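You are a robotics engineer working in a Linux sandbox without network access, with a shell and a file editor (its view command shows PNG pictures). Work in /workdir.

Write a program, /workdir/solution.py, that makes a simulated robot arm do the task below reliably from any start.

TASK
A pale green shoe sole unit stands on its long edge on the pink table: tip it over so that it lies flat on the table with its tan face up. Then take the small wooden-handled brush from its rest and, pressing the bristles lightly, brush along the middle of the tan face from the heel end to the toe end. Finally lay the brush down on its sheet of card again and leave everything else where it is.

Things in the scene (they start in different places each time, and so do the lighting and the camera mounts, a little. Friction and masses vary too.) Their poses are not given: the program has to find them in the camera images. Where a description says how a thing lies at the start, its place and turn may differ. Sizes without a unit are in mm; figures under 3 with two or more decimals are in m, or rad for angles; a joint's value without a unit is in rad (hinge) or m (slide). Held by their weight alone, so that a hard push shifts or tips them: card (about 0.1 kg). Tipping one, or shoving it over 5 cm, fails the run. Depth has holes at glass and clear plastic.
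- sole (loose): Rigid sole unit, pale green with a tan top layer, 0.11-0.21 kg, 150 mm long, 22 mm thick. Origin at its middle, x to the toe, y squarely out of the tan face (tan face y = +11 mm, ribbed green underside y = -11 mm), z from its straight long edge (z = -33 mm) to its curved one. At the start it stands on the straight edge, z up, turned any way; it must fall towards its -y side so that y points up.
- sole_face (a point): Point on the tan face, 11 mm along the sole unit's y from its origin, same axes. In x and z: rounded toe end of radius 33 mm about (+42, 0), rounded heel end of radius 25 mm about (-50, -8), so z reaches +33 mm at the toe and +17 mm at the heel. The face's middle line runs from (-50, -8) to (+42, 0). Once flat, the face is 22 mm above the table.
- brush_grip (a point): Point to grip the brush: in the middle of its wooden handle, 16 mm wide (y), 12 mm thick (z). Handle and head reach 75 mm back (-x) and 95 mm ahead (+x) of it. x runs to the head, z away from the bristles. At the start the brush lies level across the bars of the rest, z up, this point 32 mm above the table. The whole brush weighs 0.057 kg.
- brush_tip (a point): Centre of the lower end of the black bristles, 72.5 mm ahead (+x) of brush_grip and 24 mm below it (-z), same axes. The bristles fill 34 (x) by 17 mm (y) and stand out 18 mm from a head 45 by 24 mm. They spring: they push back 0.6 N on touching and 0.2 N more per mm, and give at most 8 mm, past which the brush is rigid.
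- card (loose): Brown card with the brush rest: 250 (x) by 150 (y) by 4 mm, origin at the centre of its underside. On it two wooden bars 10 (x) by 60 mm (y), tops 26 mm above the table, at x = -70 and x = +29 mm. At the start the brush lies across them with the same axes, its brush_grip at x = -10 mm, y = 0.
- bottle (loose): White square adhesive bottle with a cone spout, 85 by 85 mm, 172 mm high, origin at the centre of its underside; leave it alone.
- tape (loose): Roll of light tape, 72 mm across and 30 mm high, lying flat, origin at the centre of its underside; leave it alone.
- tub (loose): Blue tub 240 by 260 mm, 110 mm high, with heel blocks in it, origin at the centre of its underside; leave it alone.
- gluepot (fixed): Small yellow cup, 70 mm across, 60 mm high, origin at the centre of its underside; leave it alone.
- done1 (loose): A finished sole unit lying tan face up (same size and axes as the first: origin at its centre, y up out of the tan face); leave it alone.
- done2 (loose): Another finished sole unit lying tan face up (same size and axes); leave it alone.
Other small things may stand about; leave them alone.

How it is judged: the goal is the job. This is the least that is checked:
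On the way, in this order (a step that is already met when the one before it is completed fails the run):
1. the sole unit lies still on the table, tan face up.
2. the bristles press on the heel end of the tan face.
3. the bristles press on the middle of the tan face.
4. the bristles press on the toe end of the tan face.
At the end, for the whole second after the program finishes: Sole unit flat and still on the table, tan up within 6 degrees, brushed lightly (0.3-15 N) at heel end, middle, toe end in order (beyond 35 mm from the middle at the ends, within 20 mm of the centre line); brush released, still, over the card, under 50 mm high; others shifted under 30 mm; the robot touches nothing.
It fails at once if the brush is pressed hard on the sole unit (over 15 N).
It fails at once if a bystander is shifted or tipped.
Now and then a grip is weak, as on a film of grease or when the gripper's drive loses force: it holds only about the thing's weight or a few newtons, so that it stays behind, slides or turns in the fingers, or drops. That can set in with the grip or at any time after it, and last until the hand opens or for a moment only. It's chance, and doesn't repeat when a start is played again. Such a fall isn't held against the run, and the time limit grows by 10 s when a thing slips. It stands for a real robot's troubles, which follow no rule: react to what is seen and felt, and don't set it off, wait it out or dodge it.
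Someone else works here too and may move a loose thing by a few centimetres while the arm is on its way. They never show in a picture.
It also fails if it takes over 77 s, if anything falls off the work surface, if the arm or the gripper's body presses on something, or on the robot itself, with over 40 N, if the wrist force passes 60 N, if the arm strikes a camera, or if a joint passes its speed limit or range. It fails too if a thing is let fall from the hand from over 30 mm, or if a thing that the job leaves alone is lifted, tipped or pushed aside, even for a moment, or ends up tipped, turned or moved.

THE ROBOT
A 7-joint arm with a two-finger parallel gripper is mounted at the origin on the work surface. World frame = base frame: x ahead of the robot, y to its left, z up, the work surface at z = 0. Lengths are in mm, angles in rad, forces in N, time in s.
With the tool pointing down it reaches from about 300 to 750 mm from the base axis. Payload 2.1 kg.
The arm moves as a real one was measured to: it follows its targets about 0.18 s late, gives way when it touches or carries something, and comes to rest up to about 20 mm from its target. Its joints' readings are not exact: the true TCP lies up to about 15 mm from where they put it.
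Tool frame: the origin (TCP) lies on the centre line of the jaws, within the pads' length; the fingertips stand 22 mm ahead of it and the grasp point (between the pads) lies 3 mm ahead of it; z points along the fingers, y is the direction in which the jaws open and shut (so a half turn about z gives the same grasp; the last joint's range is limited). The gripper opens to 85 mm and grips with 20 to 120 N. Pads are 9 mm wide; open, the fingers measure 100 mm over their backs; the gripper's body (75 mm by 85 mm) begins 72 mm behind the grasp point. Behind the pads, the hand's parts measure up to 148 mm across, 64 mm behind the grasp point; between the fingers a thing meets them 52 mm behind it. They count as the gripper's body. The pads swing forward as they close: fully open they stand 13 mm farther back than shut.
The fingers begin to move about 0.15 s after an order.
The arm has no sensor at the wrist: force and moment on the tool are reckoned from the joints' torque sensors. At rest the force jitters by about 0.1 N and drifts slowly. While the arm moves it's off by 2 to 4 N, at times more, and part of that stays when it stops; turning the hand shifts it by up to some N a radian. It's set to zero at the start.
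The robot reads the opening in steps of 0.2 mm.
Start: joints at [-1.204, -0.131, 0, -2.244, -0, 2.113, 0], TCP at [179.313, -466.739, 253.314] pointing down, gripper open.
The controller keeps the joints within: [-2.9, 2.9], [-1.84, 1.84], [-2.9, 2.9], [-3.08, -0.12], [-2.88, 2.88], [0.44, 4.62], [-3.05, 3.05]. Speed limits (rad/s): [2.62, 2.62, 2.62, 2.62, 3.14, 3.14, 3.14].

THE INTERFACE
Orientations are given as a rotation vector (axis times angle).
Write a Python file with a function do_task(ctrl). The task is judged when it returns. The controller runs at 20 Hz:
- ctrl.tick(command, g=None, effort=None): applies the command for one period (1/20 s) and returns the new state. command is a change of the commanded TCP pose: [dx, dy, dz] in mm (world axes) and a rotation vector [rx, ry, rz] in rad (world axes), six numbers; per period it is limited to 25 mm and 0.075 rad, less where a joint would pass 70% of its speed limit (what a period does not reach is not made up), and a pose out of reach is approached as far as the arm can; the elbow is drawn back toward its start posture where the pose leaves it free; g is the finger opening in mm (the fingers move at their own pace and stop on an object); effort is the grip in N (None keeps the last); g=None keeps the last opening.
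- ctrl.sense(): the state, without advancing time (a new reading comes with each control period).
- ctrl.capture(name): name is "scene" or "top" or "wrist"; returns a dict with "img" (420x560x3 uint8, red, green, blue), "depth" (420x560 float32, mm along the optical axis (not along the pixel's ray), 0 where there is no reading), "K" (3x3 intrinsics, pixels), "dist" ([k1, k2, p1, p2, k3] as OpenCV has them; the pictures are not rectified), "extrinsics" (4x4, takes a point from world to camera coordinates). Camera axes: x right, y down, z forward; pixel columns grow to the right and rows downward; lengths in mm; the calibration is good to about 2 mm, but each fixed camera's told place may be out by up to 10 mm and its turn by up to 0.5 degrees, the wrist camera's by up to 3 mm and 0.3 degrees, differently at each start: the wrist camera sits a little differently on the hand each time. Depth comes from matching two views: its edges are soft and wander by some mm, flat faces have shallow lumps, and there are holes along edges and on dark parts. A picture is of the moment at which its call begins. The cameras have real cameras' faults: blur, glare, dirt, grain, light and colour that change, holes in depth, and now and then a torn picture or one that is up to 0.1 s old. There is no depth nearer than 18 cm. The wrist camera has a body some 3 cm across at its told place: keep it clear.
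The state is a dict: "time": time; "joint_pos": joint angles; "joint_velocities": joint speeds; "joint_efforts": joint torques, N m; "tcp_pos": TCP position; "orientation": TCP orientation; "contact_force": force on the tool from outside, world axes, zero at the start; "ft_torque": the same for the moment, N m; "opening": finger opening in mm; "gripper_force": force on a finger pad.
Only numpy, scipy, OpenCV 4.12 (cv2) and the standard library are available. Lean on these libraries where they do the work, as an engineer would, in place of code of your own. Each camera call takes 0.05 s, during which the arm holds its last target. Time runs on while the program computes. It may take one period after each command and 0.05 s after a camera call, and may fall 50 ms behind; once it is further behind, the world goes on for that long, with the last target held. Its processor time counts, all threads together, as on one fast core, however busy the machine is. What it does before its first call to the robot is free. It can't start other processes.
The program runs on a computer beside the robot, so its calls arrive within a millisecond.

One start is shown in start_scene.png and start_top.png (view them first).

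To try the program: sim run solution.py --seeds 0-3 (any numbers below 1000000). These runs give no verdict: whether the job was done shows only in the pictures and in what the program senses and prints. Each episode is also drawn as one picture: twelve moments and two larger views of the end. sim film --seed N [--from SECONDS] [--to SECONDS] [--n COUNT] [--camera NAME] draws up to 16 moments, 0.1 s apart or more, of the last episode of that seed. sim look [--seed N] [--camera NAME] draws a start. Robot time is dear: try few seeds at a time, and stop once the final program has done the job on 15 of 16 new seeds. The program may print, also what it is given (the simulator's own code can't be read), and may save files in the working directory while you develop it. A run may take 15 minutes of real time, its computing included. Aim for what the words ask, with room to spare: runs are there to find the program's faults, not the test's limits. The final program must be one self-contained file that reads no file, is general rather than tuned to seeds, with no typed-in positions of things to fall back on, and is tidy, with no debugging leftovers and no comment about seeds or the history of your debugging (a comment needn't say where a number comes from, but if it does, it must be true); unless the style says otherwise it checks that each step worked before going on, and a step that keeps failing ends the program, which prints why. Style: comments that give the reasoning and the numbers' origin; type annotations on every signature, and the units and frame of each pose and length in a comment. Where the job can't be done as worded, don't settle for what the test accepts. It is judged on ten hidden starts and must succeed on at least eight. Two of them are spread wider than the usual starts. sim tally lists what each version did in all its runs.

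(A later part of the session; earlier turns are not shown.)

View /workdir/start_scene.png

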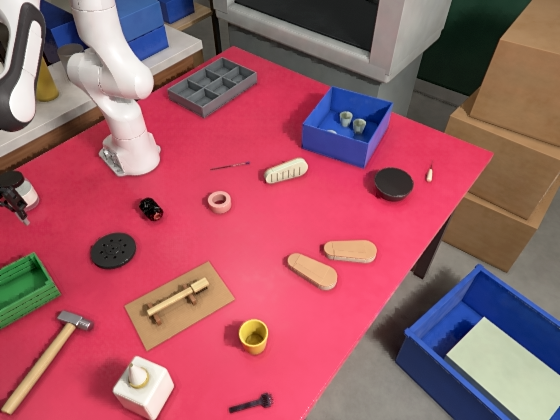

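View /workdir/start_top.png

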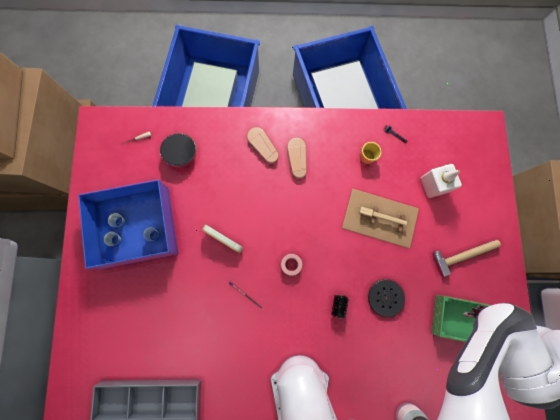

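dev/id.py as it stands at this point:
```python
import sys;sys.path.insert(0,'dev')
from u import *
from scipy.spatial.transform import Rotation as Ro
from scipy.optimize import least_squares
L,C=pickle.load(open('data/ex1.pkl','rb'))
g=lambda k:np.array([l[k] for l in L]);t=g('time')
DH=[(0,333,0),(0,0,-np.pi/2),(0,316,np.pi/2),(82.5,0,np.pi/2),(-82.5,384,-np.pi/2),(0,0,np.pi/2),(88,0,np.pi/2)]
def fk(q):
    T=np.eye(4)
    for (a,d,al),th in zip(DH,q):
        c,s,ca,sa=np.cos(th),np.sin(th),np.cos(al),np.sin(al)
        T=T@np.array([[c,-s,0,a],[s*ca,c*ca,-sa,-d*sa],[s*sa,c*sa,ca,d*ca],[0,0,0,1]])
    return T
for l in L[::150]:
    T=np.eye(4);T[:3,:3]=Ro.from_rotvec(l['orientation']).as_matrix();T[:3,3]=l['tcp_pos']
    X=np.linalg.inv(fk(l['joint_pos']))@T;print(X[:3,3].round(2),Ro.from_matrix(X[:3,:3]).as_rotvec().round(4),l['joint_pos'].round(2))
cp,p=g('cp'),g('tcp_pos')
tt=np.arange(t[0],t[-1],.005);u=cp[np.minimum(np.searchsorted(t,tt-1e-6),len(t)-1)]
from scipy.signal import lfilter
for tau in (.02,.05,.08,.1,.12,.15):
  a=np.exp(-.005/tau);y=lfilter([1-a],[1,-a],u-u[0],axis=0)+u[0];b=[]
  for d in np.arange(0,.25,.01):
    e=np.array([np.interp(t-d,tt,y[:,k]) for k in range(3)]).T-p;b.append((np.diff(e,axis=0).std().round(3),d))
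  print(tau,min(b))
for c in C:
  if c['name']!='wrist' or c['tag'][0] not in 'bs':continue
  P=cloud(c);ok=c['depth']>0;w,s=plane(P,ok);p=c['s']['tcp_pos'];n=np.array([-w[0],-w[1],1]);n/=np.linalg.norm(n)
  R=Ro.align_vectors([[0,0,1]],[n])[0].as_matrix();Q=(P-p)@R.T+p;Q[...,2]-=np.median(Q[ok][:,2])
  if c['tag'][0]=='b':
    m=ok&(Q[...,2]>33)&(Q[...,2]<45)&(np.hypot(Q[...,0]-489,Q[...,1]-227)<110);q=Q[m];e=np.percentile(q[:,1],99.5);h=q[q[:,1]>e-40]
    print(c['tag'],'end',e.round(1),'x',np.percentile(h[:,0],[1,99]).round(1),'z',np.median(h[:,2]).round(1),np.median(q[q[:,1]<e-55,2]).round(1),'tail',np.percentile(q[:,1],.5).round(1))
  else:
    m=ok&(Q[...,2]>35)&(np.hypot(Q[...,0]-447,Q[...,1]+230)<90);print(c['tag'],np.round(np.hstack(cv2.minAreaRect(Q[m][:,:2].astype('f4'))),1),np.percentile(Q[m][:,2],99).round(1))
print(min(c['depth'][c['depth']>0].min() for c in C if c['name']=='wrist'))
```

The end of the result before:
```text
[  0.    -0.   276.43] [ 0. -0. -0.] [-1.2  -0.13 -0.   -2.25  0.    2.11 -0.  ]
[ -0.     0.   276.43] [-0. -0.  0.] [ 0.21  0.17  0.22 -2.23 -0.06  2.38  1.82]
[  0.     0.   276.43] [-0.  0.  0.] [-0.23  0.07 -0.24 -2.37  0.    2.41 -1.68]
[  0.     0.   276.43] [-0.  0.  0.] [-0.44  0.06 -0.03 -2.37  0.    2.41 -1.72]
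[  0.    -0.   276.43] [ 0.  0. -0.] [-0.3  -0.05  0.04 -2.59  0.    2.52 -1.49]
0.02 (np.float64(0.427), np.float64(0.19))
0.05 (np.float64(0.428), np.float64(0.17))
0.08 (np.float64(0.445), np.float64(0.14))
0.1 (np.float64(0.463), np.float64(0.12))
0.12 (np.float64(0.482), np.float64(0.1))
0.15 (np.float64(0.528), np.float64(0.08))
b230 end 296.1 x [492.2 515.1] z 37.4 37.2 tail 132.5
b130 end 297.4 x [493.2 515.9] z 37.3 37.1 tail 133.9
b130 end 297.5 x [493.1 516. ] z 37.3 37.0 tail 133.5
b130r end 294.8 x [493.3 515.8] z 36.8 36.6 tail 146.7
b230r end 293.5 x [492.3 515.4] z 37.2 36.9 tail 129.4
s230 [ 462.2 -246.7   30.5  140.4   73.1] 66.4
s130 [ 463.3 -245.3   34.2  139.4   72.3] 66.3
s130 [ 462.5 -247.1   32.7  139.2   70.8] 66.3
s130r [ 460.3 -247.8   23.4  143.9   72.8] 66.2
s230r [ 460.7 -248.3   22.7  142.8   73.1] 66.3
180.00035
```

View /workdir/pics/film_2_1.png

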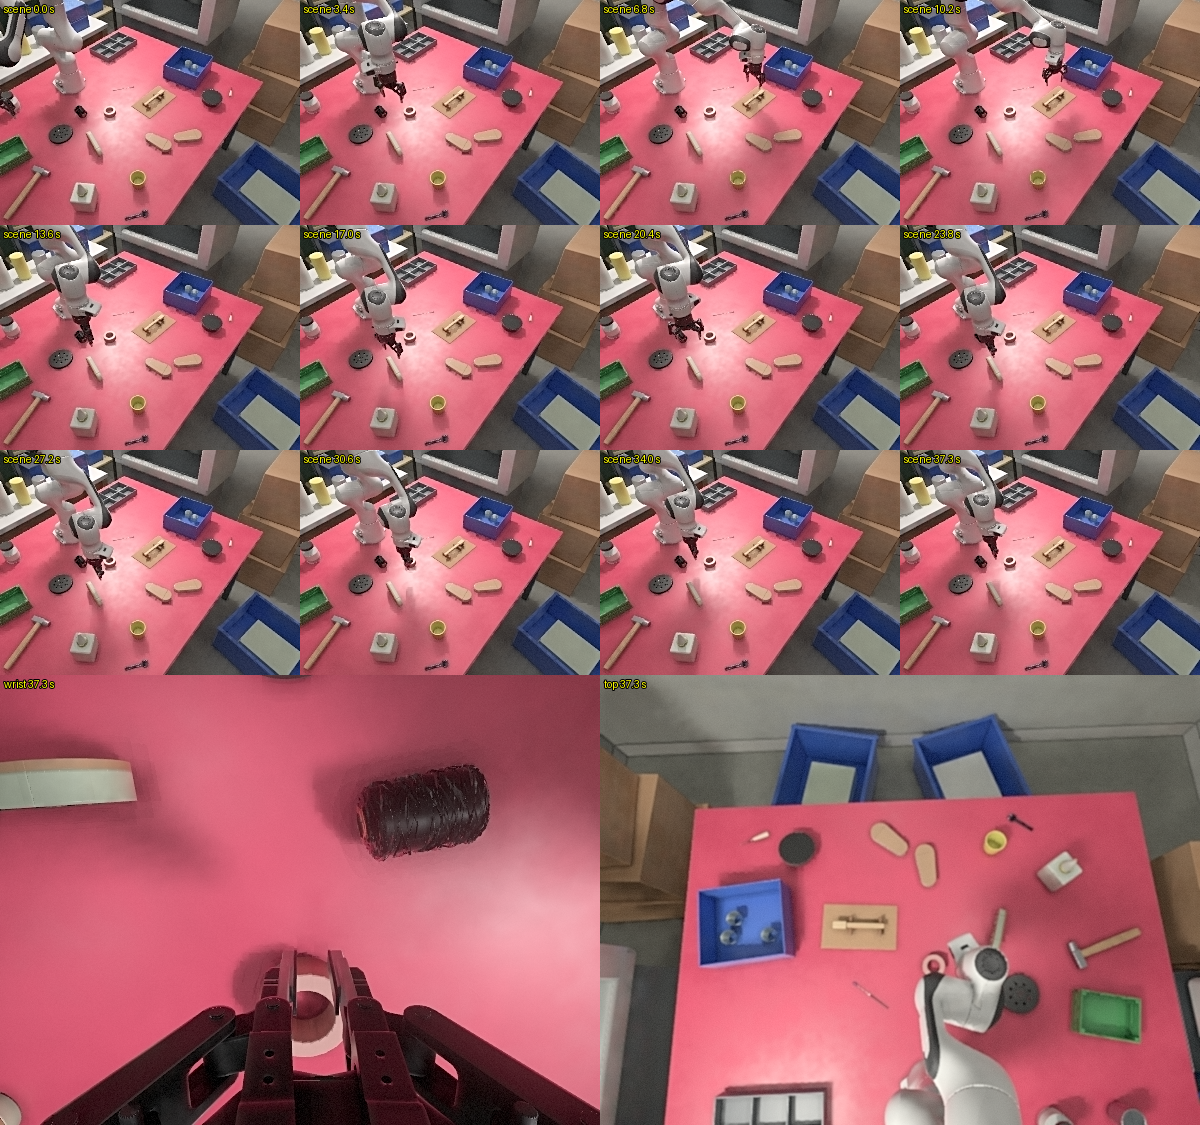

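```bash
cd /workdir; cat > solution.py <<'E'
"""Tip a sole unit onto its back, brush its tan face heel to toe, put the brush back.

Lengths are in mm, angles in rad, forces in N, times in s. A pose is a 4x4 matrix.

Frames
  world  the robot's base frame as the joint readings have it.
  table  the world frame corrected near the hand: turned about the TCP and shifted in z so
         that the table, as the wrist camera last saw it, is the plane z = 0. This removes
         the readings' error (measured: about 10 mm and 0.03 rad) where it matters.
  tool   origin at the TCP, z along the fingers, y across the jaws.
  brush  origin at brush_grip, x to the head, z away from the bristles.
A place is (x, y, heading) of a thing on the table, in the table frame.

The bristles push with 0.6 to 2.2 N, less than the force estimate's error in motion, so the
pressure is set by sight: the hand leans back while it holds the brush, which moves the head
out of the wrist camera's 180 mm blind range. One depth picture then gives both the squeeze
of the bristles and any slip in the fingers. The force estimate only guards against bumps.
"""
from dataclasses import dataclass
from typing import Any, Callable, Iterator, Optional, Sequence

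import cv2
import numpy as np
from scipy.spatial.transform import Rotation

Array = np.ndarray

# ---- Things (mm, from the task's description unless noted) ----
SOLE_THICKNESS = 22.0
HEEL = np.array([-50.0, -8.0, 25.0])      # end circles in the sole's frame: x, z, radius
TOE = np.array([42.0, 0.0, 33.0])
SOLE_EDGE = 33.0                          # from the sole's origin to its straight edge
REST_HEIGHT = 32.0                        # brush_grip above the table, brush on its rest
BRUSH_TIP = np.array([72.5, 0.0, -24.0])  # brush frame
HEAD_TOP = np.array([72.5, 0.0, 5.3])     # brush frame; seen 37.3 above the table on the rest
HEAD_HALF_LENGTH = 21.0                   # 22.5 less the edge that depth loses (measured)

# ---- Robot ----
PERIOD = 0.05
LAG = 0.2                                 # s from target to motion (fitted to a logged run)
FINGERTIP = 22.0                          # ahead of the TCP
TOOL_LENGTH = 276.4                       # joint 7's frame to the TCP (fitted to readings)
# Modified Denavit-Hartenberg rows (a, d, alpha) of a Franka arm; they reproduce tcp_pos.
LINKS = ((0, 333, 0), (0, 0, -np.pi / 2), (0, 316, np.pi / 2), (82.5, 0, np.pi / 2),
         (-82.5, 384, -np.pi / 2), (0, 0, np.pi / 2), (88, 0, np.pi / 2))
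JOINT_LOW = np.array([-2.9, -1.84, -2.9, -3.08, -2.88, 0.44, -3.05])
JOINT_HIGH = np.array([2.9, 1.84, 2.9, -0.12, 2.88, 4.62, 3.05])
# Spheres (x, y, z, radius; tool frame) round the fingers, knuckles, body, camera and wrist.
HAND = np.array([[0, 0, 10, 12], [0, 20, -20, 18], [0, -20, -20, 18], [0, 45, -58, 28],
                 [0, -45, -58, 28], [0, 0, -95, 45], [0, 0, -135, 45], [-82, 8, -155, 30],
                 [-50, 0, -165, 35], [0, 0, -190, 52], [0, 0, -250, 60]], float)
# The same for the brush (brush frame): tail, neck, head, bristles.
BRUSH = np.array([[-65, 0, 0, 12], [35, 0, 0, 12], [80, 0, 0, 16], [72, 0, -12, 14]], float)

# ---- Choices ----
LEANS = (0.61, 0.54)      # hand's lean from upright: the head's middle is 194 or 189 mm deep
GRIP_AHEAD = 10.0         # handle's axis ahead of the TCP: on the pads, tips 11 above bristle ends
GRIP_FORCE = 60.0
JAWS_OPEN = 50.0          # 17 mm of room on each side of the handle
SQUEEZE = 4.0             # middle of the bristles' 8 mm of give, 1.4 N
STROKE_X = (-55.0, 55.0)  # sole's x: well past +-35, bristles still wholly on the face
STROKE_SPEED = 32.0       # mm/s, slow enough for the height to be corrected on the way
BUMP = 10.0               # N of change in the force estimate; motion alone gives up to about 4
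SLIP = 4.0                # mm the head may move in the hand before the grip counts as slipped
TRIES = 4


class Failure(Exception):
    """A step cannot be done; the text says why."""


class Slipped(Exception):
    """The brush has moved in the fingers or left them."""


# ======================================================================== geometry

def pose(position: Sequence[float] = (0, 0, 0), turn: Sequence[float] = (0, 0, 0)) -> Array:
    """Pose from a position (mm) and a rotation vector (rad), both in the parent frame."""
    result = np.eye(4)
    result[:3, :3] = cv2.Rodrigues(np.array(turn, float))[0]
    result[:3, 3] = position
    return result


def turn_of(matrix: Array) -> Array:
    """Rotation vector (rad) of a pose or a rotation matrix."""
    return Rotation.from_matrix(matrix[:3, :3]).as_rotvec()


def apply(frame: Array, points: Array) -> Array:
    """Points (..., 3; mm) given in `frame`, expressed in that frame's parent."""
    return points @ frame[:3, :3].T + frame[:3, 3]


def lifted(frame: Array, rise: float) -> Array:
    """A table-frame pose raised by `rise` mm."""
    return pose((0, 0, rise)) @ frame


def on_table(place: Array, height: float = 0.0) -> Array:
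    """Level table-frame pose at a place, `height` mm up."""
    return pose((place[0], place[1], height), (0, 0, place[2]))


def wrap(angle: float) -> float:
    """The same angle (rad) within +-pi."""
    return (angle + np.pi) % (2 * np.pi) - np.pi


DOWN = pose(turn=(np.pi, 0, 0))           # tool pointing down, its x along the parent's x


def upright(position: Sequence[float], heading: float) -> Array:
    """Tool pose pointing down at `position` (mm), its x at `heading` (rad); table frame."""
    return pose(position, (0, 0, heading)) @ DOWN


def brush_in_tool(lean: float) -> Array:
    """Brush pose in the tool frame: head on the camera's side, hand leaning to the tail."""
    return pose((0, 0, GRIP_AHEAD), (0, np.pi + lean, 0))


def to_coordinates(tool: Array) -> Array:
    """Tool pose as (x, y, z, lean x, lean y, heading), which can be interpolated linearly.

    The heading is unwrapped about the hand's bearing from the base, where joint 7 is near
    zero, so a straight line between two of these never runs through that joint's stop.
    """
    turn = tool @ DOWN
    heading = np.arctan2(turn[1, 0] - turn[0, 1], turn[0, 0] + turn[1, 1])
    bearing = np.arctan2(tool[1, 3], tool[0, 3])
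    lean = turn_of(pose(turn=(0, 0, -heading)) @ turn)[:2]
    return np.r_[tool[:3, 3], lean, bearing + wrap(heading - bearing)]


def from_coordinates(c: Array) -> Array:
    """Inverse of to_coordinates (mm, rad; same frame)."""
    return pose(c[:3], (0, 0, c[5])) @ pose(turn=(c[3], c[4], 0)) @ DOWN


def kinematics(joints: Array) -> tuple[Array, Array]:
    """Tool pose (world frame) and its 6x7 Jacobian (m and rad per rad) for joint angles."""
    frame, frames = np.eye(4), []
    for (a, d, alpha), angle in zip(LINKS, joints):
        c, s, ca, sa = np.cos(angle), np.sin(angle), np.cos(alpha), np.sin(alpha)
        frame = frame @ np.array([[c, -s, 0, a], [s * ca, c * ca, -sa, -d * sa],
                                  [s * sa, c * sa, ca, d * ca], [0, 0, 0, 1]])
        frames.append(frame)
    tool = frame @ pose((0, 0, TOOL_LENGTH))
    axes, origins = np.array(frames)[:, :3, 2], np.array(frames)[:, :3, 3]
    return tool, np.vstack([np.cross(axes, tool[:3, 3] - origins).T / 1000, axes.T])


def reachable(tool: Array, posture: Array) -> bool:
    """Whether a tool pose (table frame) is reached clear of joint stops and full stretch.

    Like the controller, it draws the free elbow towards the start `posture` (rad).
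    """
    bearing = np.arctan2(tool[1, 3], tool[0, 3])
    joints = np.r_[bearing, posture[1:6], bearing - to_coordinates(tool)[5]]
    error = np.ones(6)
    for _ in range(14):
        now, jacobian = kinematics(joints)
        error = np.r_[(tool[:3, 3] - now[:3, 3]) / 1000, turn_of(tool @ now.T.copy()) * 0]
        error[3:] = turn_of(tool[:3, :3] @ now[:3, :3].T)
        inverse = jacobian.T @ np.linalg.inv(jacobian @ jacobian.T + 1e-4 * np.eye(6))
        pull = 0.2 * (posture - joints)
        joints = joints + np.clip(inverse @ (error - jacobian @ pull) + pull, -0.4, 0.4)
    inside = np.all(joints > JOINT_LOW + 0.12) and np.all(joints < JOINT_HIGH - 0.12)
    return bool(inside and joints[3] < -0.75 and np.abs(error).max() < 0.01)


# ======================================================================== seeing

@dataclass
class View:
    """One depth picture, as the valid pixels' values."""
    points: Array     # (n, 3) mm, table frame
    colours: Array    # (n, 3) red, green, blue
    tool: Array       # tool pose when it was taken, table frame


class HeightMap:
    """The highest point (mm) over each square cell of the table; NaN where nothing was seen."""

    def __init__(self, points: Array, centre: Sequence[float], reach: float, cell: float) -> None:
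        """`points` and `centre` in the table frame; the map spans centre +- reach (mm)."""
        self.corner, self.cell = np.array(centre[:2], float) - reach, cell
        size = int(2 * reach / cell) + 1
        index = np.rint((points[:, :2] - self.corner) / cell).astype(int)
        inside = ((index >= 0) & (index < size)).all(axis=1)
        grid = np.full(size * size, -np.inf, np.float32)
        np.maximum.at(grid, index[inside, 1] * size + index[inside, 0],
                      points[inside, 2].astype(np.float32))
        grid = grid.reshape(size, size)
        # Closing fills the single cells that fall between the rays, and leaves edges in place.
        grid = np.where(np.isfinite(grid), grid,
                        cv2.morphologyEx(np.maximum(grid, -99), cv2.MORPH_CLOSE, np.ones((3, 3))))
        self.grid = np.where(grid > -30, grid, np.nan).astype(np.float32)

    def cells(self, mask: Array) -> Array:
        """(x, y, height) of the cells in a mask; mm, table frame."""
        rows, columns = np.nonzero(mask)
        return np.c_[np.c_[columns, rows] * self.cell + self.corner, self.grid[rows, columns]]

    def under(self, places: Array, offsets: Array) -> Array:
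        """Heights (places x offsets, mm) at offsets (x, y; mm) in each place's own frame."""
        c, s = np.cos(places[:, 2:]), np.sin(places[:, 2:])
        x = places[:, :1] - self.corner[0] + c * offsets[:, 0] - s * offsets[:, 1]
        y = places[:, 1:2] - self.corner[1] + s * offsets[:, 0] + c * offsets[:, 1]
        return cv2.remap(self.grid, (x / self.cell).astype(np.float32),
                         (y / self.cell).astype(np.float32), cv2.INTER_LINEAR,
                         borderMode=cv2.BORDER_CONSTANT, borderValue=np.nan)

    def blobs(self) -> Iterator[Array]:
        """A place for each raised patch of about a sole's or brush's length, both ways round."""
        count, labels = cv2.connectedComponents((self.grid > 13).astype(np.uint8))
        for label in range(1, count):
            cells = self.cells(labels == label)
            (x, y), (a, b), degrees = cv2.minAreaRect(cells[:, :2].astype(np.float32))
            if 100 < max(a, b) < 260:
                heading = np.radians(degrees) + (np.pi / 2 if b > a else 0)
                yield from (np.array([x, y, heading]), np.array([x, y, heading + np.pi]))


def lattice(half_x: float, half_y: float, count: int) -> Array:
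    """`count` points (mm) spread evenly over a rectangle about the origin.

    It is the R2 sequence: unlike a grid, its rows never cross a straight edge all at once.
    """
    unit = (0.5 + np.arange(count)[:, None] * np.array([0.7548776662, 0.5698402910])) % 1
    return (2 * unit - 1) * (half_x, half_y)


def within(points: Array, x_from: float, x_to: float, half_y: float) -> Array:
    """Mask of the points (mm) over a rectangle that is centred on their frame's x axis."""
    return (points[:, 0] >= x_from) & (points[:, 0] <= x_to) & (np.abs(points[:, 1]) <= half_y)


def sole_circles() -> Array:
    """Circles (x, z, radius; mm, sole's frame) whose union is the sole's outline."""
    return np.linspace(HEEL, TOE, 24)


def standing_sole_shape() -> Array:
    """Samples (x, y, height; mm) of a standing sole and its surround, in the sole's x and y."""
    p = lattice(90, 22, 1200)
    x, z, radius = sole_circles().T
    rise = radius ** 2 - (p[:, :1] - x) ** 2
    top = np.where(rise > 0, SOLE_EDGE + z + np.sqrt(np.abs(rise)), 0).max(axis=1)
    return np.c_[p, top * (np.abs(p[:, 1]) <= SOLE_THICKNESS / 2)]


def flat_sole_shape() -> Array:
    """The same for a sole lying tan face up; the samples' y is then the sole's -z."""
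    p = lattice(88, 45, 1200)
    x, z, radius = sole_circles().T
    return np.c_[p, SOLE_THICKNESS * (np.hypot(p[:, :1] - x, p[:, 1:] + z) < radius).any(axis=1)]


def rest_shape(with_brush: bool) -> Array:
    """Samples (x, y, height; mm) of the card and bars, about the resting brush's grip point."""
    p = np.empty((1800, 2))
    p[0::3] = lattice(137, 87, 600) + (10, 0)
    p[np.arange(1800) % 3 > 0] = lattice(97, 38, 1200) + (10, 0)   # denser where the detail is
    height = 4.0 * within(p, -115, 135, 75)
    height[within(p, -65, -55, 30) | within(p, 34, 44, 30)] = 26
    if with_brush:
        height[within(p, -75, 50, 8) | within(p, 50, 95, 12)] = 38
    return np.c_[p, height]


STANDING_SOLE, FLAT_SOLE = standing_sole_shape(), flat_sole_shape()
FULL_REST, EMPTY_REST = rest_shape(True), rest_shape(False)


@dataclass
class Match:
    """How a shape fits a height map."""
    place: Array      # (x, y, heading); mm, rad, table frame
    misfit: float     # 0 is perfect, 1 is wrong everywhere
    found: float      # share of the shape's raised part that is seen at its right height


def match(heights: HeightMap, shape: Array, guess: Array, reach: float, swing: float) -> Match:
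    """Best place for a shape within `reach` mm and `swing` rad of a guess, coarse to fine."""
    tolerance = 5 + 2 * heights.cell      # mm; coarser maps have softer edges
    place, misfit = np.array(guess, float), 1.0
    stages = ((reach, swing, 6.0, 0.12, 400), (6, 0.12, 3, 0.04, len(shape)),
              (2, 0.03, 1, 0.015, len(shape)), (0.5, 0.01, 0.5, 0.005, len(shape)))
    for span, arc, step, turn, count in stages:
        shifts = np.arange(-round(span / step), round(span / step) + 1) * step
        turns = np.arange(-round(arc / turn), round(arc / turn) + 1) * turn
        places = place + np.stack(np.meshgrid(shifts, shifts, turns), -1).reshape(-1, 3)
        error = np.abs(heights.under(places, shape[:count]) - shape[:count, 2].astype(np.float32))
        # An unseen cell costs about what a good one does at an edge, so it neither draws nor repels.
        cost = np.nan_to_num(np.minimum(error / tolerance, 1), nan=0.2).mean(axis=1)
        place, misfit = places[cost.argmin()], float(cost.min())
    raised = shape[shape[:, 2] > 10]
    found = np.mean(np.abs(heights.under(place[None], raised) - raised[:, 2]) < tolerance / 2)
    return Match(place, misfit, float(found))


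def fit_plane(points: Array, tolerance: float, lowest: bool) -> Optional[Array]:
    """Plane z = a x + b y + c, as (a, b, c), through most of the points (mm), by RANSAC.

    With `lowest`, points just under a plane count against it: that picks the table and not
    the card, which is 4 mm higher and can fill more of the picture.
    """
    if len(points) < 60:
        return None
    points = points[::max(1, len(points) // 2000)].astype(float)
    rows, z = np.c_[points[:, :2], np.ones(len(points))], points[:, 2]
    triples = np.random.default_rng(0).integers(len(points), size=(120, 3))
    triples = triples[np.abs(np.linalg.det(rows[triples])) > 1]
    if not len(triples):
        return None
    planes = np.linalg.solve(rows[triples], z[triples][..., None])[..., 0]
    above = z - planes @ rows.T
    score = (np.abs(above) < tolerance).sum(axis=1)
    if lowest:
        score -= 3 * ((above < -1.5 * tolerance) & (above > -30)).sum(axis=1)
    plane = planes[score.argmax()]
    for _ in range(3):
        near = np.abs(z - rows @ plane) < tolerance
        plane = np.linalg.lstsq(rows[near], z[near], rcond=None)[0]
    return plane


def find_head(view: View, held: Array, below: float) -> Optional[Array]:
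    """The brush's pose relative to `held`, its expected pose in the tool frame, or None.

    It is read from the top of the head, looked for down to `below` mm under its expected
    height. The pads fix roll and yaw, so only the position and the pitch are measured.
    """
    points = apply(np.linalg.inv(view.tool @ held), view.points)
    points = points[within(points, 15, 130, 24) & (points[:, 2] > HEAD_TOP[2] - below)]
    plane = fit_plane(points[within(points, 45, 100, 9)], 1.5, lowest=False)
    if plane is None or abs(plane[1]) > 0.35:
        return None
    frame = pose((0, 0, plane[2]), (0, -np.arctan(plane[0]), 0))
    top = apply(np.linalg.inv(frame), points)
    top = top[np.abs(top[:, 2] - plane[1] * top[:, 1]) < 2.5]
    front = np.percentile(top[:, 0], 99.5)
    left, right = np.percentile(top[top[:, 0] > front - 30, 1], (2, 98))
    if not 15 < right - left < 29:        # the head is 24 wide
        return None
    middle = (left + right) / 2
    return frame @ pose(np.array([front - HEAD_HALF_LENGTH, middle, plane[1] * middle]) - HEAD_TOP)


# ======================================================================== the robot

class Robot:
    """The arm under an outer position loop, and its cameras."""

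    def __init__(self, ctrl: Any) -> None:
        self.ctrl = ctrl
        self.state = ctrl.sense()
        self.posture = np.array(self.state["joint_pos"])
        self.tilt = np.eye(4)             # turn from world axes to table axes
        self.floor = 0.0                  # mm, TCP's world z when it is at the table's height
        self.target = self.reading()      # where the tool should be, world frame
        self.sent = self.target.copy()    # what the controller was told, world frame
        self.trim = np.zeros(6)           # integral correction (mm, rad), world axes
        self.history = [(self.time, self.target)]
        self.work_point = np.zeros(3)     # mm, tool frame: the point whose position is held
        self.rays: dict[str, Array] = {}

    @property
    def time(self) -> float:
        """Seconds since the start."""
        return float(self.state["time"])

    @property
    def opening(self) -> float:
        """Finger opening, mm."""
        return float(self.state["opening"])

    def reading(self) -> Array:
        """Measured tool pose, world frame."""
        return pose(self.state["tcp_pos"], self.state["orientation"])

    def to_table(self, tool: Array) -> Array:
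        """A world-frame tool pose in the table frame."""
        result = self.tilt @ tool
        result[:3, 3] = tool[:3, 3] - (0, 0, self.floor)
        return result

    def to_world(self, tool: Array) -> Array:
        """A table-frame tool pose in the world frame."""
        result = self.tilt.T @ tool
        result[:3, 3] = tool[:3, 3] + (0, 0, self.floor)
        return result

    def tool(self) -> Array:
        """Measured tool pose, table frame."""
        return self.to_table(self.reading())

    def error(self, wanted: Array) -> Array:
        """Work point's offset (mm) and tool's turn (rad) to a wanted pose; world frame."""
        now = self.reading()
        return np.r_[apply(wanted, self.work_point) - apply(now, self.work_point),
                     turn_of(wanted[:3, :3] @ now[:3, :3].T)]

    def step(self, target: Optional[Array] = None, jaws: Optional[float] = None) -> None:
        """Run one period towards a world-frame target (None: the last); `jaws` in mm.

        Joint friction leaves the arm up to 10 mm and 0.03 rad short, so the error against
        the target of LAG ago is fed back. The gains keep the loop damped at that delay; the
        error is clipped because in fast moves it is mostly lag, which goes away by itself.
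        """
        if target is not None:
            self.target = target
        while len(self.history) > 1 and self.history[1][0] <= self.time - LAG + 1e-3:
            self.history.pop(0)
        limit = np.repeat([5.0, 0.03], 3)
        error = np.clip(self.error(self.history[0][1]), -limit, limit)
        self.trim = np.clip(self.trim + 3.0 * PERIOD * error, -8 * limit, 8 * limit)
        correction = self.trim + 0.4 * error
        wanted = pose(turn=correction[3:]) @ self.target
        wanted[:3, 3] = self.target[:3, 3] + correction[:3]
        shift = wanted[:3, 3] - self.sent[:3, 3]
        turn = turn_of(wanted[:3, :3] @ self.sent[:3, :3].T)
        # Stay within the controller's 25 mm and 0.075 rad a period, or the excess is lost.
        share = 1 / max(1, np.linalg.norm(shift) / 24.5, np.linalg.norm(turn) / 0.074)
        position = self.sent[:3, 3] + share * shift
        self.sent = pose(turn=share * turn) @ self.sent
        self.sent[:3, 3] = position
        self.history.append((self.time, self.target))
        self.state = self.ctrl.tick(share * np.r_[shift, turn], jaws, GRIP_FORCE)

    def wait(self, seconds: float) -> None:
        """Hold the target for a while."""
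        for _ in range(round(seconds / PERIOD)):
            self.step()

    def settle(self, tolerance: float = 1.5, patience: float = 1.0) -> None:
        """Wait until the tool is within `tolerance` mm of its target, at most `patience` s."""
        end, good = self.time + patience, 0
        while good < 2 and self.time < end:
            self.step()
            error = self.error(self.target)
            # 100 mm, about the brush's reach, weighs a turn against a shift.
            good = good + 1 if np.linalg.norm(error * np.repeat([1, 100], 3)) < tolerance else 0

    def set_jaws(self, width: float) -> None:
        """Move the fingers to `width` mm and wait until they have stopped."""
        self.step(jaws=width)
        self.wait(0.25)                   # they start 0.15 s late
        for _ in range(20):
            before = self.opening
            self.wait(0.1)
            if abs(self.opening - before) < 0.3:
                return

    def move(self, goals: Sequence[Array], speed: float = 400.0, guarded: bool = False,
             watch: Optional[Callable[[], None]] = None) -> bool:
        """Pass through tool poses (table frame) at up to `speed` mm/s, rounding the corners.

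        A guarded move stops where it meets something and returns False. `watch` is called
        every period and may raise.
        """
        corners = np.array([to_coordinates(self.target)]
                           + [to_coordinates(self.to_world(goal)) for goal in goals])
        legs = np.diff(corners, axis=0)
        length, angle = np.linalg.norm(legs[:, :3], axis=1), np.linalg.norm(legs[:, 3:], axis=1)
        # A half-cosine leg peaks at pi/2 times its mean speed, and at 1000 mm/s2 when it
        # lasts sqrt(length / 200); 1.35 rad/s is 90% of the controller's limit.
        lasts = np.maximum.reduce([np.pi / 2 * length / speed, np.pi / 2 * angle / 1.35,
                                   np.sqrt(length / 200), np.sqrt(angle), np.full(len(legs), 0.1)])
        overlap = 0.35 * np.minimum(lasts[:-1], lasts[1:])
        begins = np.r_[0, np.cumsum(lasts[:-1] - overlap)]
        force = np.array(self.state["contact_force"])
        for clock in np.arange(PERIOD, begins[-1] + lasts[-1] + PERIOD, PERIOD):
            progress = (1 - np.cos(np.pi * np.clip((clock - begins) / lasts, 0, 1))) / 2
            self.step(from_coordinates(corners[0] + progress @ legs))
            if watch is not None:
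                watch()
            if guarded and np.linalg.norm(self.state["contact_force"] - force) > BUMP:
                self.step(self.reading())
                return False
        return True

    def rise(self, height: float) -> None:
        """Go straight up until the TCP is at least `height` mm above the table."""
        here = self.to_table(self.target)
        self.move([lifted(here, max(0.0, height - here[2, 3]))])

    def cloud(self, name: str, stride: int) -> tuple[Array, Array]:
        """Points (mm, world frame) and colours of every `stride`th pixel that has depth."""
        shot = self.ctrl.capture(name)
        depth = cv2.medianBlur(shot["depth"], 3)
        valid = depth > 0
        if name == "wrist":
            # Soft edges leave points in mid-air between a thing and the table: drop steep pixels.
            filled = np.where(valid, depth, cv2.dilate(depth, np.ones((3, 3))))
            valid &= cv2.morphologyEx(filled, cv2.MORPH_GRADIENT, np.ones((3, 3))) < 7
        if name not in self.rays:
            pixels = np.dstack(np.meshgrid(np.arange(0, depth.shape[1], stride),
                                           np.arange(0, depth.shape[0], stride))).astype(float)
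            flat = cv2.undistortPoints(pixels.reshape(-1, 1, 2), np.array(shot["K"]),
                                       np.array(shot["dist"]))
            self.rays[name] = np.dstack([flat.reshape(pixels.shape), np.ones(pixels.shape[:2])])
        valid = valid[::stride, ::stride]
        points = self.rays[name][valid] * depth[::stride, ::stride][valid][:, None]
        return (apply(np.linalg.inv(shot["extrinsics"]), points),
                shot["img"][::stride, ::stride][valid])

    def overview(self, name: str) -> HeightMap:
        """Height map of the arm's reach from a fixed camera; good to about 25 mm in x and y."""
        points, _ = self.cloud(name, 1)
        plane = fit_plane(points[np.abs(points[:, 2]) < 40], 3.0, lowest=False)
        if plane is None:
            raise Failure(f"the {name} camera does not see the table")
        points[:, 2] -= points[:, :2] @ plane[:2] + plane[2]
        # Nothing on the table is over 172 mm high: what is higher is the robot.
        return HeightMap(points[points[:, 2] < 190], (300, 0), 700, 4.0)

    def look(self, trust: float = 1.0) -> View:
        """Take a wrist picture and move the table frame by the share `trust` towards it."""
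        for _ in range(TRIES):
            self.state = self.ctrl.sense()
            reading = self.reading()
            points, colours = self.cloud("wrist", 2)
            points -= reading[:3, 3]
            plane = fit_plane(points[np.abs(points[:, 2] + reading[2, 3]) < 35], 1.3, lowest=True)
            if plane is not None and np.hypot(plane[0], plane[1]) < 0.1:
                break
            self.step()
        else:
            raise Failure("the wrist camera does not see the table")
        turn = np.array([-plane[1], plane[0], 0.0])
        self.tilt = pose(turn=(1 - trust) * turn_of(self.tilt) + trust * turn)
        self.floor += trust * (reading[2, 3] + plane[2] - self.floor)
        level = pose((reading[0, 3], reading[1, 3], -plane[2]), turn)
        self.state = self.ctrl.sense()
        return View(apply(level, points), colours, level @ pose(-reading[:3, 3]) @ reading)


# ======================================================================== the job

class Job:
    """The task's steps and what is known about the table."""

    def __init__(self, ctrl: Any) -> None:
        self.robot = Robot(ctrl)
        self.sole = np.zeros(3)           # place of the sole's origin, heading to the toe
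        self.rest = np.zeros(3)           # place of brush_grip when the brush is on its rest
        self.obstacles = np.zeros((0, 3))  # (x, y, height) of the bystanders; mm, table frame
        self.grip = brush_in_tool(LEANS[0])  # brush pose in the tool frame, as planned
        self.held: Optional[Array] = None    # the same as measured; None with an empty hand

    # ---- finding things and ways ----

    def survey(self) -> None:
        """Find the standing sole, the brush on its rest and the bystanders."""
        for camera in ("top", "top", "scene", "scene"):
            heights = self.robot.overview(camera)
            places = [p for p in heights.blobs() if 250 < np.hypot(p[0], p[1]) < 850]
            sole, rest = (max((match(heights, shape, p, 12, 0.12) for p in places), default=None,
                              key=lambda m: m.found - 2 * m.misfit)
                          for shape in (STANDING_SOLE, FULL_REST))
            if sole and rest and sole.found > 0.4 and rest.found > 0.4:
                break
        else:
            raise Failure("the fixed cameras do not show a standing sole and a brush on its rest")
        self.sole, self.rest = sole.place, rest.place
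        cells = heights.cells(heights.grid > 12)
        own = (within(apply(np.linalg.inv(on_table(self.sole)), cells), -90, 90, 28)
               | within(apply(np.linalg.inv(on_table(self.rest)), cells), -90, 110, 45))
        self.obstacles = cells[~own & (np.hypot(cells[:, 0], cells[:, 1]) > 170)]  # not the base

    def clearance(self, tools: Sequence[Array], held: Optional[Array] = None) -> float:
        """Least gap (mm) to the bystanders over tool poses (table frame), brush at `held`."""
        spheres = HAND if held is None else np.vstack([HAND, np.c_[apply(held, BRUSH[:, :3]),
                                                                   BRUSH[:, 3]]])
        gap = 100.0
        for tool in tools:
            near = self.obstacles[np.abs(self.obstacles[:, :2] - tool[:2, 3]).max(axis=1) < 280]
            offset = apply(tool, spheres[:, :3])[:, None] - near
            offset[..., 2] = np.maximum(offset[..., 2], 0)    # a bystander is solid below its top
            gap = min(gap, (np.linalg.norm(offset, axis=2) - spheres[:, 3:]).min(initial=gap))
        return float(gap)

    def choose(self, options: Sequence[Sequence[Array]], held: Optional[Array], what: str) -> int:
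        """Index of the first option (tool poses, table frame) in reach with room to spare.

        25 mm covers the overview's error; failing that, the roomiest one in reach will do.
        """
        gaps = []
        for index, tools in enumerate(options):
            gaps.append(self.clearance(tools, held))
            if gaps[-1] > 25 and all(reachable(t, self.robot.posture) for t in tools):
                return index
        for index in np.argsort(gaps)[::-1]:
            if 0 < gaps[index] <= 25 and all(reachable(t, self.robot.posture)
                                             for t in options[index]):
                return int(index)
        raise Failure(f"no room or no reach to {what}")

    def travel(self, goal: Array, watch: Optional[Callable[[], None]] = None) -> None:
        """Go to a tool pose (table frame), over the bystanders but no higher than needed."""
        start = self.robot.to_table(self.robot.target)
        ends = np.array([to_coordinates(start), to_coordinates(goal)])
        for height in np.arange(ends[:, 2].min(), 320, 20):
            raised = ends.copy()
            raised[:, 2] = np.maximum(raised[:, 2], height)
            way = [from_coordinates(c) for c in np.linspace(raised[0], raised[1], 14)]
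            if self.clearance(way[1:-1], self.held) > min(35, self.clearance([start, goal]) - 1):
                break
        self.robot.move([way[0], way[-1], goal], watch=watch)
        self.robot.settle(3.0, 0.6)

    def sight(self, shape: Array, guess: Array) -> tuple[Match, View]:
        """Match a shape in a wrist picture near a place, allowing for its having been moved."""
        view = self.robot.look()
        points = view.points
        if self.held is not None:         # the brush in the hand is not part of the scene
            local = apply(np.linalg.inv(view.tool @ self.held), points)
            points = points[~(within(local, -90, 115, 22) & (points[:, 2] > 32))]
        return match(HeightMap(points, guess, 230, 2.0), shape, guess, 60, 0.48), view

    def locate(self, shape: Array, guess: Array, hover: Callable[[Array], Array],
               what: str) -> tuple[Array, View]:
        """Find a shape from the tool pose hover(place), until the place is where it looked."""
        for _ in range(TRIES):
            seen, view = self.sight(shape, guess)
            if seen.found < 0.3:
                self.robot.move([lifted(self.robot.to_table(self.robot.target), 35)])
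                self.robot.settle(3.0, 0.5)
                continue
            guess, goal = seen.place, hover(seen.place)
            if seen.found > 0.45 and np.linalg.norm(goal[:2, 3] - view.tool[:2, 3]) < 30:
                return guess, view
            self.travel(goal)
        raise Failure(f"the wrist camera cannot find {what}")

    # ---- tipping the sole ----

    def tip_sole(self) -> None:
        """Push the sole over onto its green side and check that it lies tan face up."""
        robot = self.robot
        robot.step(jaws=0)
        for attempt in range(TRIES):
            # The fingertips meet the tan face over the centre of mass, 13 mm under the edge
            # (61 mm high there), and follow the face's rise as it turns about the far edge.
            # It topples by itself after 0.35 rad, 18 mm of push; they go on for 30 mm.
            tips = 48.0 + 2 * attempt
            start, end = np.array([12, 32, tips - FINGERTIP * -1]), np.array([12, -14, tips + FINGERTIP + 7])

            def at(place: Array, point: Array, heading: float) -> Array:
                """Upright tool pose (table frame) at a point (mm) in a place's frame."""
                return upright(apply(on_table(place), point), heading)

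            # Any heading pushes as well; the brush's saves turning the hand afterwards.
            headings = [self.rest[2] + np.pi + turn for turn in sorted(
                np.arange(-11, 13) * np.pi / 12, key=abs)]
            heading = headings[self.choose(
                [[at(self.sole, start, h), at(self.sole, end, h)] for h in headings], None,
                "push the sole")]

            def hover(place: Array) -> Array:
                """Tool pose (table frame) from which the whole sole is seen past the fingers."""
                return at(place, np.array([0, 0, 150]), heading) @ pose((40, 0, 0))

            self.travel(hover(self.sole))
            self.sole, view = self.locate(STANDING_SOLE, self.sole, hover, "the standing sole")
            robot.move([lifted(at(self.sole, start, heading), 35)])
            robot.settle(3.0, 0.5)
            if robot.move([at(self.sole, start, heading)], 120, guarded=True):
                robot.settle(2.0, 0.5)
                robot.move([at(self.sole, end, heading)], 60, guarded=True)
                robot.wait(0.25)
            # Turning about the green side's edge puts the origin 11 + 33 mm to that side.
            fallen = np.r_[apply(on_table(self.sole), np.array([0, -44, 0]))[:2], self.sole[2]]
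            robot.move([lifted(robot.to_table(robot.target), 35), hover(fallen)])
            robot.settle(3.0, 0.6)
            seen, view = self.sight(FLAT_SOLE, fallen)
            if seen.found > 0.6:
                self.sole = seen.place
                return self.check_tan(view)
        raise Failure("the sole does not fall over")

    def check_tan(self, view: View) -> None:
        """Fail if the flat sole shows its green side: tan has more red than green."""
        local = apply(np.linalg.inv(on_table(self.sole)), view.points)
        red, green, _ = view.colours[within(local, -50, 50, 15)].mean(axis=0)
        if green > 1.02 * red:
            raise Failure("the sole lies green side up")

    # ---- holding the brush ----

    def tool_for(self, brush: Array) -> Array:
        """Tool pose that puts the brush at a pose; both in the table frame."""
        return brush @ np.linalg.inv(self.grip if self.held is None else self.held)

    def feel_grip(self) -> None:
        """Raise Slipped if the fingers have shut past the 16 mm handle."""
        if self.robot.opening < 9:
            raise Slipped("the brush has left the fingers")

    def see_grip(self, view: View, trust: float = 1.0) -> bool:
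        """Update the brush's pose in the hand from a picture; False if the head is not seen."""
        self.feel_grip()
        seen = find_head(view, self.held, 10)
        if seen is None:
            return False
        self.held = self.held @ pose(trust * (apply(seen, HEAD_TOP) - HEAD_TOP))
        return True

    def pick_brush(self) -> None:
        """Take the brush from its rest."""
        robot = self.robot
        robot.step(jaws=JAWS_OPEN)
        options = [[on_table(self.rest, REST_HEIGHT) @ np.linalg.inv(brush_in_tool(lean))]
                   for lean in LEANS]
        self.grip = brush_in_tool(LEANS[self.choose(options, None, "grip the brush")])

        def hover(place: Array) -> Array:
            """Tool pose (table frame) from which the card is seen past the fingers."""
            return self.tool_for(on_table(place, REST_HEIGHT + 85) @ pose((-30, 0, 0)))

        for _ in range(TRIES):
            self.travel(hover(self.rest))
            self.rest, _ = self.locate(FULL_REST, self.rest, hover, "the brush on its rest")
            robot.move([self.tool_for(on_table(self.rest, REST_HEIGHT + 35))])
            robot.settle(2.5, 0.6)
            seen, _ = self.sight(FULL_REST, self.rest)
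            if seen.found < 0.2 or np.linalg.norm(seen.place[:2] - self.rest[:2]) > 8:
                continue
            self.rest = seen.place
            if robot.move([self.tool_for(on_table(self.rest, REST_HEIGHT))], 80, guarded=True):
                robot.settle(1.2)
                robot.set_jaws(0)
                if 12 < robot.opening < 20:
                    self.held = self.grip
                    if self.see_grip(robot.look()):
                        self.grip = self.held
                        return
                self.held = None
                robot.set_jaws(JAWS_OPEN)
            robot.rise(REST_HEIGHT + 50)
        raise Failure("the fingers do not close on the brush's handle")

    def check_grip(self, view: View, trust: float = 1.0) -> None:
        """Raise Slipped unless the head is seen where it was when the brush was taken."""
        for _ in range(2):                # one picture may be faulty
            before = self.held
            if self.see_grip(view, trust) and np.linalg.norm(self.held[:3, 3] - self.grip[:3, 3]) < SLIP:
                return
            self.held = before
            self.robot.step()
            view = self.robot.look(trust)
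        raise Slipped("the brush has moved in the fingers")

    # ---- brushing ----

    def over_sole(self, place: Array, x: float, gap: float, heading: float) -> Array:
        """Tool pose (table frame) with brush_tip `gap` mm over the middle line at the sole's x."""
        z = HEEL[1] + (TOE[1] - HEEL[1]) * (x - HEEL[0]) / (TOE[0] - HEEL[0])
        tip = apply(on_table(place), np.array([x, -z, SOLE_THICKNESS + gap]))
        return self.tool_for(pose(tip, (0, 0, heading)) @ pose(-BRUSH_TIP))

    def brush_sole(self) -> None:
        """Make one checked stroke from heel to toe."""
        robot = self.robot
        robot.work_point = apply(self.held, BRUSH_TIP)
        # The fingers clear the face at any heading, so the one needing the least turn is taken.
        headings = [self.rest[2] + turn for turn in sorted(np.arange(-11, 13) * np.pi / 12, key=abs)]
        heading = headings[self.choose(
            [[self.over_sole(self.sole, x, 0, h) for x in np.linspace(*STROKE_X, 3)]
             for h in headings], self.held, "brush the sole")]

        def hover(place: Array) -> Array:
            """Tool pose (table frame) from which the sole is seen round the brush's head."""
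            return self.over_sole(place, STROKE_X[0] / 2, 55, heading)

        for _ in range(TRIES):
            robot.rise(hover(self.sole)[2, 3])
            robot.wait(0.15)
            self.check_grip(robot.look())
            self.travel(hover(self.sole), self.feel_grip)
            self.sole, view = self.locate(FLAT_SOLE, self.sole, hover, "the flat sole")
            self.check_grip(view)
            robot.move([self.over_sole(self.sole, STROKE_X[0], 12, heading)], 150, watch=self.feel_grip)
            robot.settle(1.5, 0.7)
            seen, view = self.sight(FLAT_SOLE, self.sole)
            self.check_grip(view)
            if seen.found < 0.3 or np.linalg.norm(seen.place[:2] - self.sole[:2]) > 8:
                continue
            self.sole = seen.place
            pressed = self.stroke(heading)
            robot.rise(hover(self.sole)[2, 3])
            robot.settle(3.0, 0.4)
            seen, view = self.sight(FLAT_SOLE, self.sole)
            stayed = seen.found > 0.3 and np.linalg.norm(seen.place[:2] - self.sole[:2]) < 10
            if pressed and stayed:
                return
            print("the stroke was not even, or the sole moved: brushing again")
        raise Failure("no stroke pressed on heel, middle and toe")

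    def stroke(self, heading: float) -> bool:
        """Press at the heel and brush to the toe; True if the bristles bore all the way."""
        robot = self.robot
        press, dwell = 1.3, 0.4           # s to come down and steady, and to stay at the toe
        sweep = (STROKE_X[1] - STROKE_X[0]) / STROKE_SPEED
        begin, force = robot.time, robot.state["contact_force"][2]
        tips = []                         # brush_tip as seen; mm, in the frame of the sole's place
        while (clock := robot.time - begin) < press + sweep + dwell:
            x = np.interp(clock, (press, press + sweep), STROKE_X)
            gap = np.interp(clock, (0, 0.5, 0.9), (12, 0, -SQUEEZE))
            robot.step(robot.to_world(self.over_sole(self.sole, x, gap, heading)))
            if robot.state["contact_force"][2] - force > 0.7 * BUMP:
                return False
            if len(tips) < clock / 0.25:  # a picture pauses the arm, so only four a second
                view = robot.look(0.4)
                self.check_grip(view, 0.5)
                tips.append(apply(np.linalg.inv(on_table(self.sole)) @ view.tool @ self.held, BRUSH_TIP))
        x, y, z = np.array(tips).T
        bearing = (SOLE_THICKNESS - z > 1) & (np.abs(y - 4) < 14)
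        return bool(bearing[x < -42].any() and bearing[x > 42].any() and bearing[np.abs(x) < 42].mean() > 0.8)

    # ---- putting the brush back ----

    def lay_down(self) -> None:
        """Set the brush on the bars of its rest, let go and back off."""
        robot = self.robot
        robot.work_point = np.zeros(3)

        def hover(place: Array) -> Array:
            """Tool pose (table frame) from which the bars are seen round the brush."""
            return self.tool_for(on_table(place, REST_HEIGHT + 70) @ pose((-30, 0, 0)))

        self.travel(hover(self.rest), self.feel_grip)
        self.rest, view = self.locate(EMPTY_REST, self.rest, hover, "the rest")
        self.see_grip(view)
        robot.move([self.tool_for(on_table(self.rest, REST_HEIGHT + 14))], 150, watch=self.feel_grip)
        robot.settle(1.5, 0.7)
        robot.look()
        robot.move([self.tool_for(on_table(self.rest, REST_HEIGHT))], 40, guarded=True)
        robot.settle(1.2, 0.4)
        robot.set_jaws(JAWS_OPEN)
        self.held = None
        robot.move([lifted(robot.to_table(robot.target), 45), hover(self.rest)])
        robot.settle(3.0, 0.5)
        seen, _ = self.sight(FULL_REST, self.rest)
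        if seen.found < 0.45:
            raise Failure("the brush is not on its rest")

    def run(self) -> None:
        """Do the whole job."""
        self.survey()
        self.tip_sole()
        self.pick_brush()
        self.brush_sole()
        self.lay_down()


def do_task(ctrl: Any) -> None:
    """Entry point."""
    try:
        Job(ctrl).run()
        print("done: sole tipped and brushed, brush back on its rest")
    except (Failure, Slipped) as failure:
        print(f"stopped: {failure}")
E
cat > dev/wrap.py <<'E'

# ---------------- dev logging wrapper
import pickle as _pk, os as _os, time as _tm
_do=do_task
def do_task(ctrl):
    L=[];C=[];E=[];J={}
    class W:
        def sense(s): return ctrl.sense()
        def tick(s,c,g=None,e=None):
            g,e=_hook(ctrl,J,g,e)
            st=ctrl.tick(c,g,e); r=J.get('j')
            L.append(dict(st,tg=r.robot.target.copy(),trim=r.robot.trim.copy(),floor=r.robot.floor,held=r.held)); return st
        def capture(s,n):
            st=ctrl.sense();c=ctrl.capture(n);C.append(dict(c,name=n,s=st));return c
    T=lambda:'%5.1f'%ctrl.sense()['time']
    def tr(o,n,f=None):
        g=getattr(o,n) if not isinstance(o,dict) else o[n]
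        def w(*a,**k):
            if f is None: J['step']=n;J['t0']=ctrl.sense()['time'];E.append((J['t0'],n));print(T(),n)
            r=g(*a,**k)
            if f: f(a,r)
            return r
        if isinstance(o,dict): o[n]=w
        else: setattr(o,n,w)
    np.set_printoptions(suppress=True,precision=2,linewidth=200)
    oi=Job.__init__
    def ni(s,c): oi(s,c);J['j']=s
    Job.__init__=ni
    for n in ('tip_sole','pick_brush','brush_sole','stroke','lay_down','make_room','pick_fallen','find_brush'):
        if hasattr(Job,n): tr(Job,n)
    nm=lambda sh:[k for k,v in globals().items() if v is sh][0]
    tr(Job,'sight',lambda a,r:print(T(),'  ',nm(a[1]),r[0].place,'mis %.2f found %.2f floor %.1f'%(r[0].misfit,r[0].found,a[0].robot.floor)))
    tr(Job,'survey',lambda a,r:print(T(),'survey',a[0].sole,a[0].rest))
    tr(Job,'choose',lambda a,r:print(T(),'   choose',a[3],r,'gap %.0f'%a[0].clearance(a[1][r],a[2])) if r or a[0].clearance(a[1][r],a[2])<30 else None)
    tr(Robot,'move',lambda a,r:None if r else print(T(),'   BUMP'))
    S=[]
    def fh(a,r):
        if r is None: print(T(),'   no head');return
        B=a[0].tool@a[1]@r;d=apply(np.linalg.inv(J['j'].grip)@a[1]@r,HEAD_TOP)-HEAD_TOP
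        if J['step']=='stroke': S.append((22-apply(B,BRUSH_TIP)[2],d[2]))
        elif VERBOSE or np.linalg.norm(d)>2.5: print(T(),'   head',d,'pitch %.3f tipz %.1f open %.1f'%(turn_of(r)[1],apply(B,BRUSH_TIP)[2],ctrl.sense()['opening']))
    tr(globals(),'find_head',fh)
    try: _do(W())
    finally:
        print(T(),'squeeze',np.round([s[0] for s in S],1))
        if VERBOSE: print('dz',np.round([s[1] for s in S],1))
        fn='data/r_%d.pkl'%(int(C[0]['extrinsics'][0,3]*1000)%100000) if C else 'data/x.pkl'
        print(fn);_pk.dump((L,C,E),open(fn,'wb'))
def _hook(ctrl,J,g,e): return g,e
VERBOSE=True
E
cat > dev/go.sh <<'E'
#!/bin/bash
# go.sh seeds [extra file]
cd /workdir; cat solution.py dev/wrap.py $2 > dev/t.py; sim run dev/t.py --seeds $1
E
chmod +x dev/go.sh
python3 - <<'E'
import sys;sys.path[:0]=['.','dev']
import solution as S,pickle,numpy as np,time,glob
L,C=pickle.load(open('data/ex1.pkl','rb'))
d=pickle.load(open(glob.glob('data/g0*')[0],'rb'))
class F:
    def __init__(s,c): s.c=c
    def sense(s): return s.c.get('s',L[0])
    def capture(s,n): return s.c
for c,n in((C[0],'top'),(C[1],'scene'),(d['top'][0],'top'),(d['scene'][0],'scene')):
    j=S.Job(F(c));t=time.time();h=j.robot.overview(n)
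    for sh in (S.STANDING_SOLE,S.FULL_REST):
        print(n,[(m.place.round(1).tolist(),round(m.misfit,2),round(m.found,2)) for m in sorted((S.match(h,sh,p,12,.12) for p in h.blobs()),key=lambda m:2*m.misfit-m.found)[:4]])
    print(time.time()-t)
j=S.Job(F(C[0]));j.survey()
for c in C:
    if c['name']=='wrist' and c['tag'][0] in 'bsc':
        j.robot.ctrl.c=c;t=time.time();m,v=j.sight(*((S.FULL_REST,j.rest) if c['tag'][0]=='b' else (S.STANDING_SOLE,j.sole)));print(c['tag'],m,round(j.robot.floor,1),round(time.time()-t,3))
t=time.time();print([S.reachable(S.upright((x,0,50),-1.5),np.array(L[0]['joint_pos'])) for x in (250,300,500,700,750,800)],time.time()-t)
E
```

```text
top [([451.1, -227.2, 2.8], 0.46, 0.75), ([6.6, -10.4, 3.7], 0.22, 0.02), ([-2.9, -9.4, 0.8], 0.22, 0.0), ([434.6, -221.7, 6.0], 0.57, 0.37)]
top [([487.9, 216.8, 1.5], 0.31, 0.57), ([490.9, 241.8, 4.6], 0.35, 0.46), ([-1.9, -9.4, 3.8], 0.24, 0.01), ([-2.9, -10.4, 1.1], 0.25, 0.01)]
0.36032700538635254
scene [([461.3, -245.8, 2.8], 0.45, 0.73), ([-108.8, -361.8, 5.8], 0.29, 0.0), ([-108.8, -361.8, 2.6], 0.29, 0.0), ([-28.2, -8.9, 4.3], 0.34, 0.07)]
scene [([494.3, 202.5, 1.5], 0.39, 0.65), ([496.8, 224.0, 4.6], 0.43, 0.55), ([-108.8, -358.8, 5.9], 0.32, 0.02), ([-32.7, -4.9, 1.2], 0.33, 0.04)]
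0.4097564220428467
top [([643.0, 228.0, 3.1], 0.49, 0.63), ([16.1, -9.8, 3.9], 0.22, 0.01), ([16.6, -9.8, 0.8], 0.22, 0.0), ([627.5, 229.0, 6.2], 0.57, 0.38)]
top [([493.9, -166.4, 1.7], 0.29, 0.74), ([490.9, -148.4, 4.9], 0.34, 0.59), ([15.6, -12.8, 1.2], 0.26, 0.03), ([15.6, -9.8, 4.1], 0.26, 0.01)]
0.32024264335632324
scene [([-43.9, -1.5, 3.6], 0.27, 0.0), ([-43.9, -7.5, 0.4], 0.3, 0.0), ([-137.7, -358.1, 2.6], 0.33, 0.0), ([-137.7, -358.1, 5.7], 0.33, 0.0)]
scene [([485.0, -166.6, 1.8], 0.35, 0.7), ([483.5, -150.1, 4.9], 0.4, 0.56), ([236.5, -116.9, 3.0], 0.37, 0.24), ([203.5, -110.4, 6.1], 0.37, 0.22)]
0.42584776878356934
b230 Match(place=array([500.85675049, 203.27474976,   1.53235373]), misfit=0.0952620804309845, found=0.7608695652173914) 10.2 0.065
b130 Match(place=array([501.85675049, 203.77474976,   1.53235373]), misfit=0.09599213302135468, found=0.7907608695652174) 9.5 0.05
b130 Match(place=array([501.85675049, 204.27474976,   1.52735373]), misfit=0.0973544716835022, found=0.7989130434782609) 9.5 0.048
b130r Match(place=array([501.85675049, 201.27474976,   1.54235373]), misfit=0.10325146466493607, found=0.7255434782608695) 9.7 0.047
b230r Match(place=array([501.85675049, 201.27474976,   1.53235373]), misfit=0.09555580466985703, found=0.6902173913043478) 10.7 0.042
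s230 Match(place=array([ 465.09429932, -251.66983032,    2.85329299]), misfit=0.13197214901447296, found=0.7911646586345381) 10.0 0.039
s130 Match(place=array([ 466.59429932, -252.66983032,    2.84829299]), misfit=0.12968605756759644, found=0.8554216867469879) 9.3 0.038
s130 Match(place=array([ 466.09429932, -252.16983032,    2.82829299]), misfit=0.12995389103889465, found=0.857429718875502) 9.3 0.038
s130r Match(place=array([ 466.59429932, -249.16983032,    2.85329299]), misfit=0.12178899347782135, found=0.8273092369477911) 9.3 0.04
s230r Match(place=array([ 465.09429932, -248.16983032,    2.86829299]), misfit=0.12669004499912262, found=0.7690763052208835) 10.3 0.045
closed Match(place=array([ 466.09429932, -252.16983032,    2.84329299]), misfit=0.13596756756305695, found=0.8634538152610441) 9.3 0.048
[False, False, True, True, True, True] 0.017127037048339844
```

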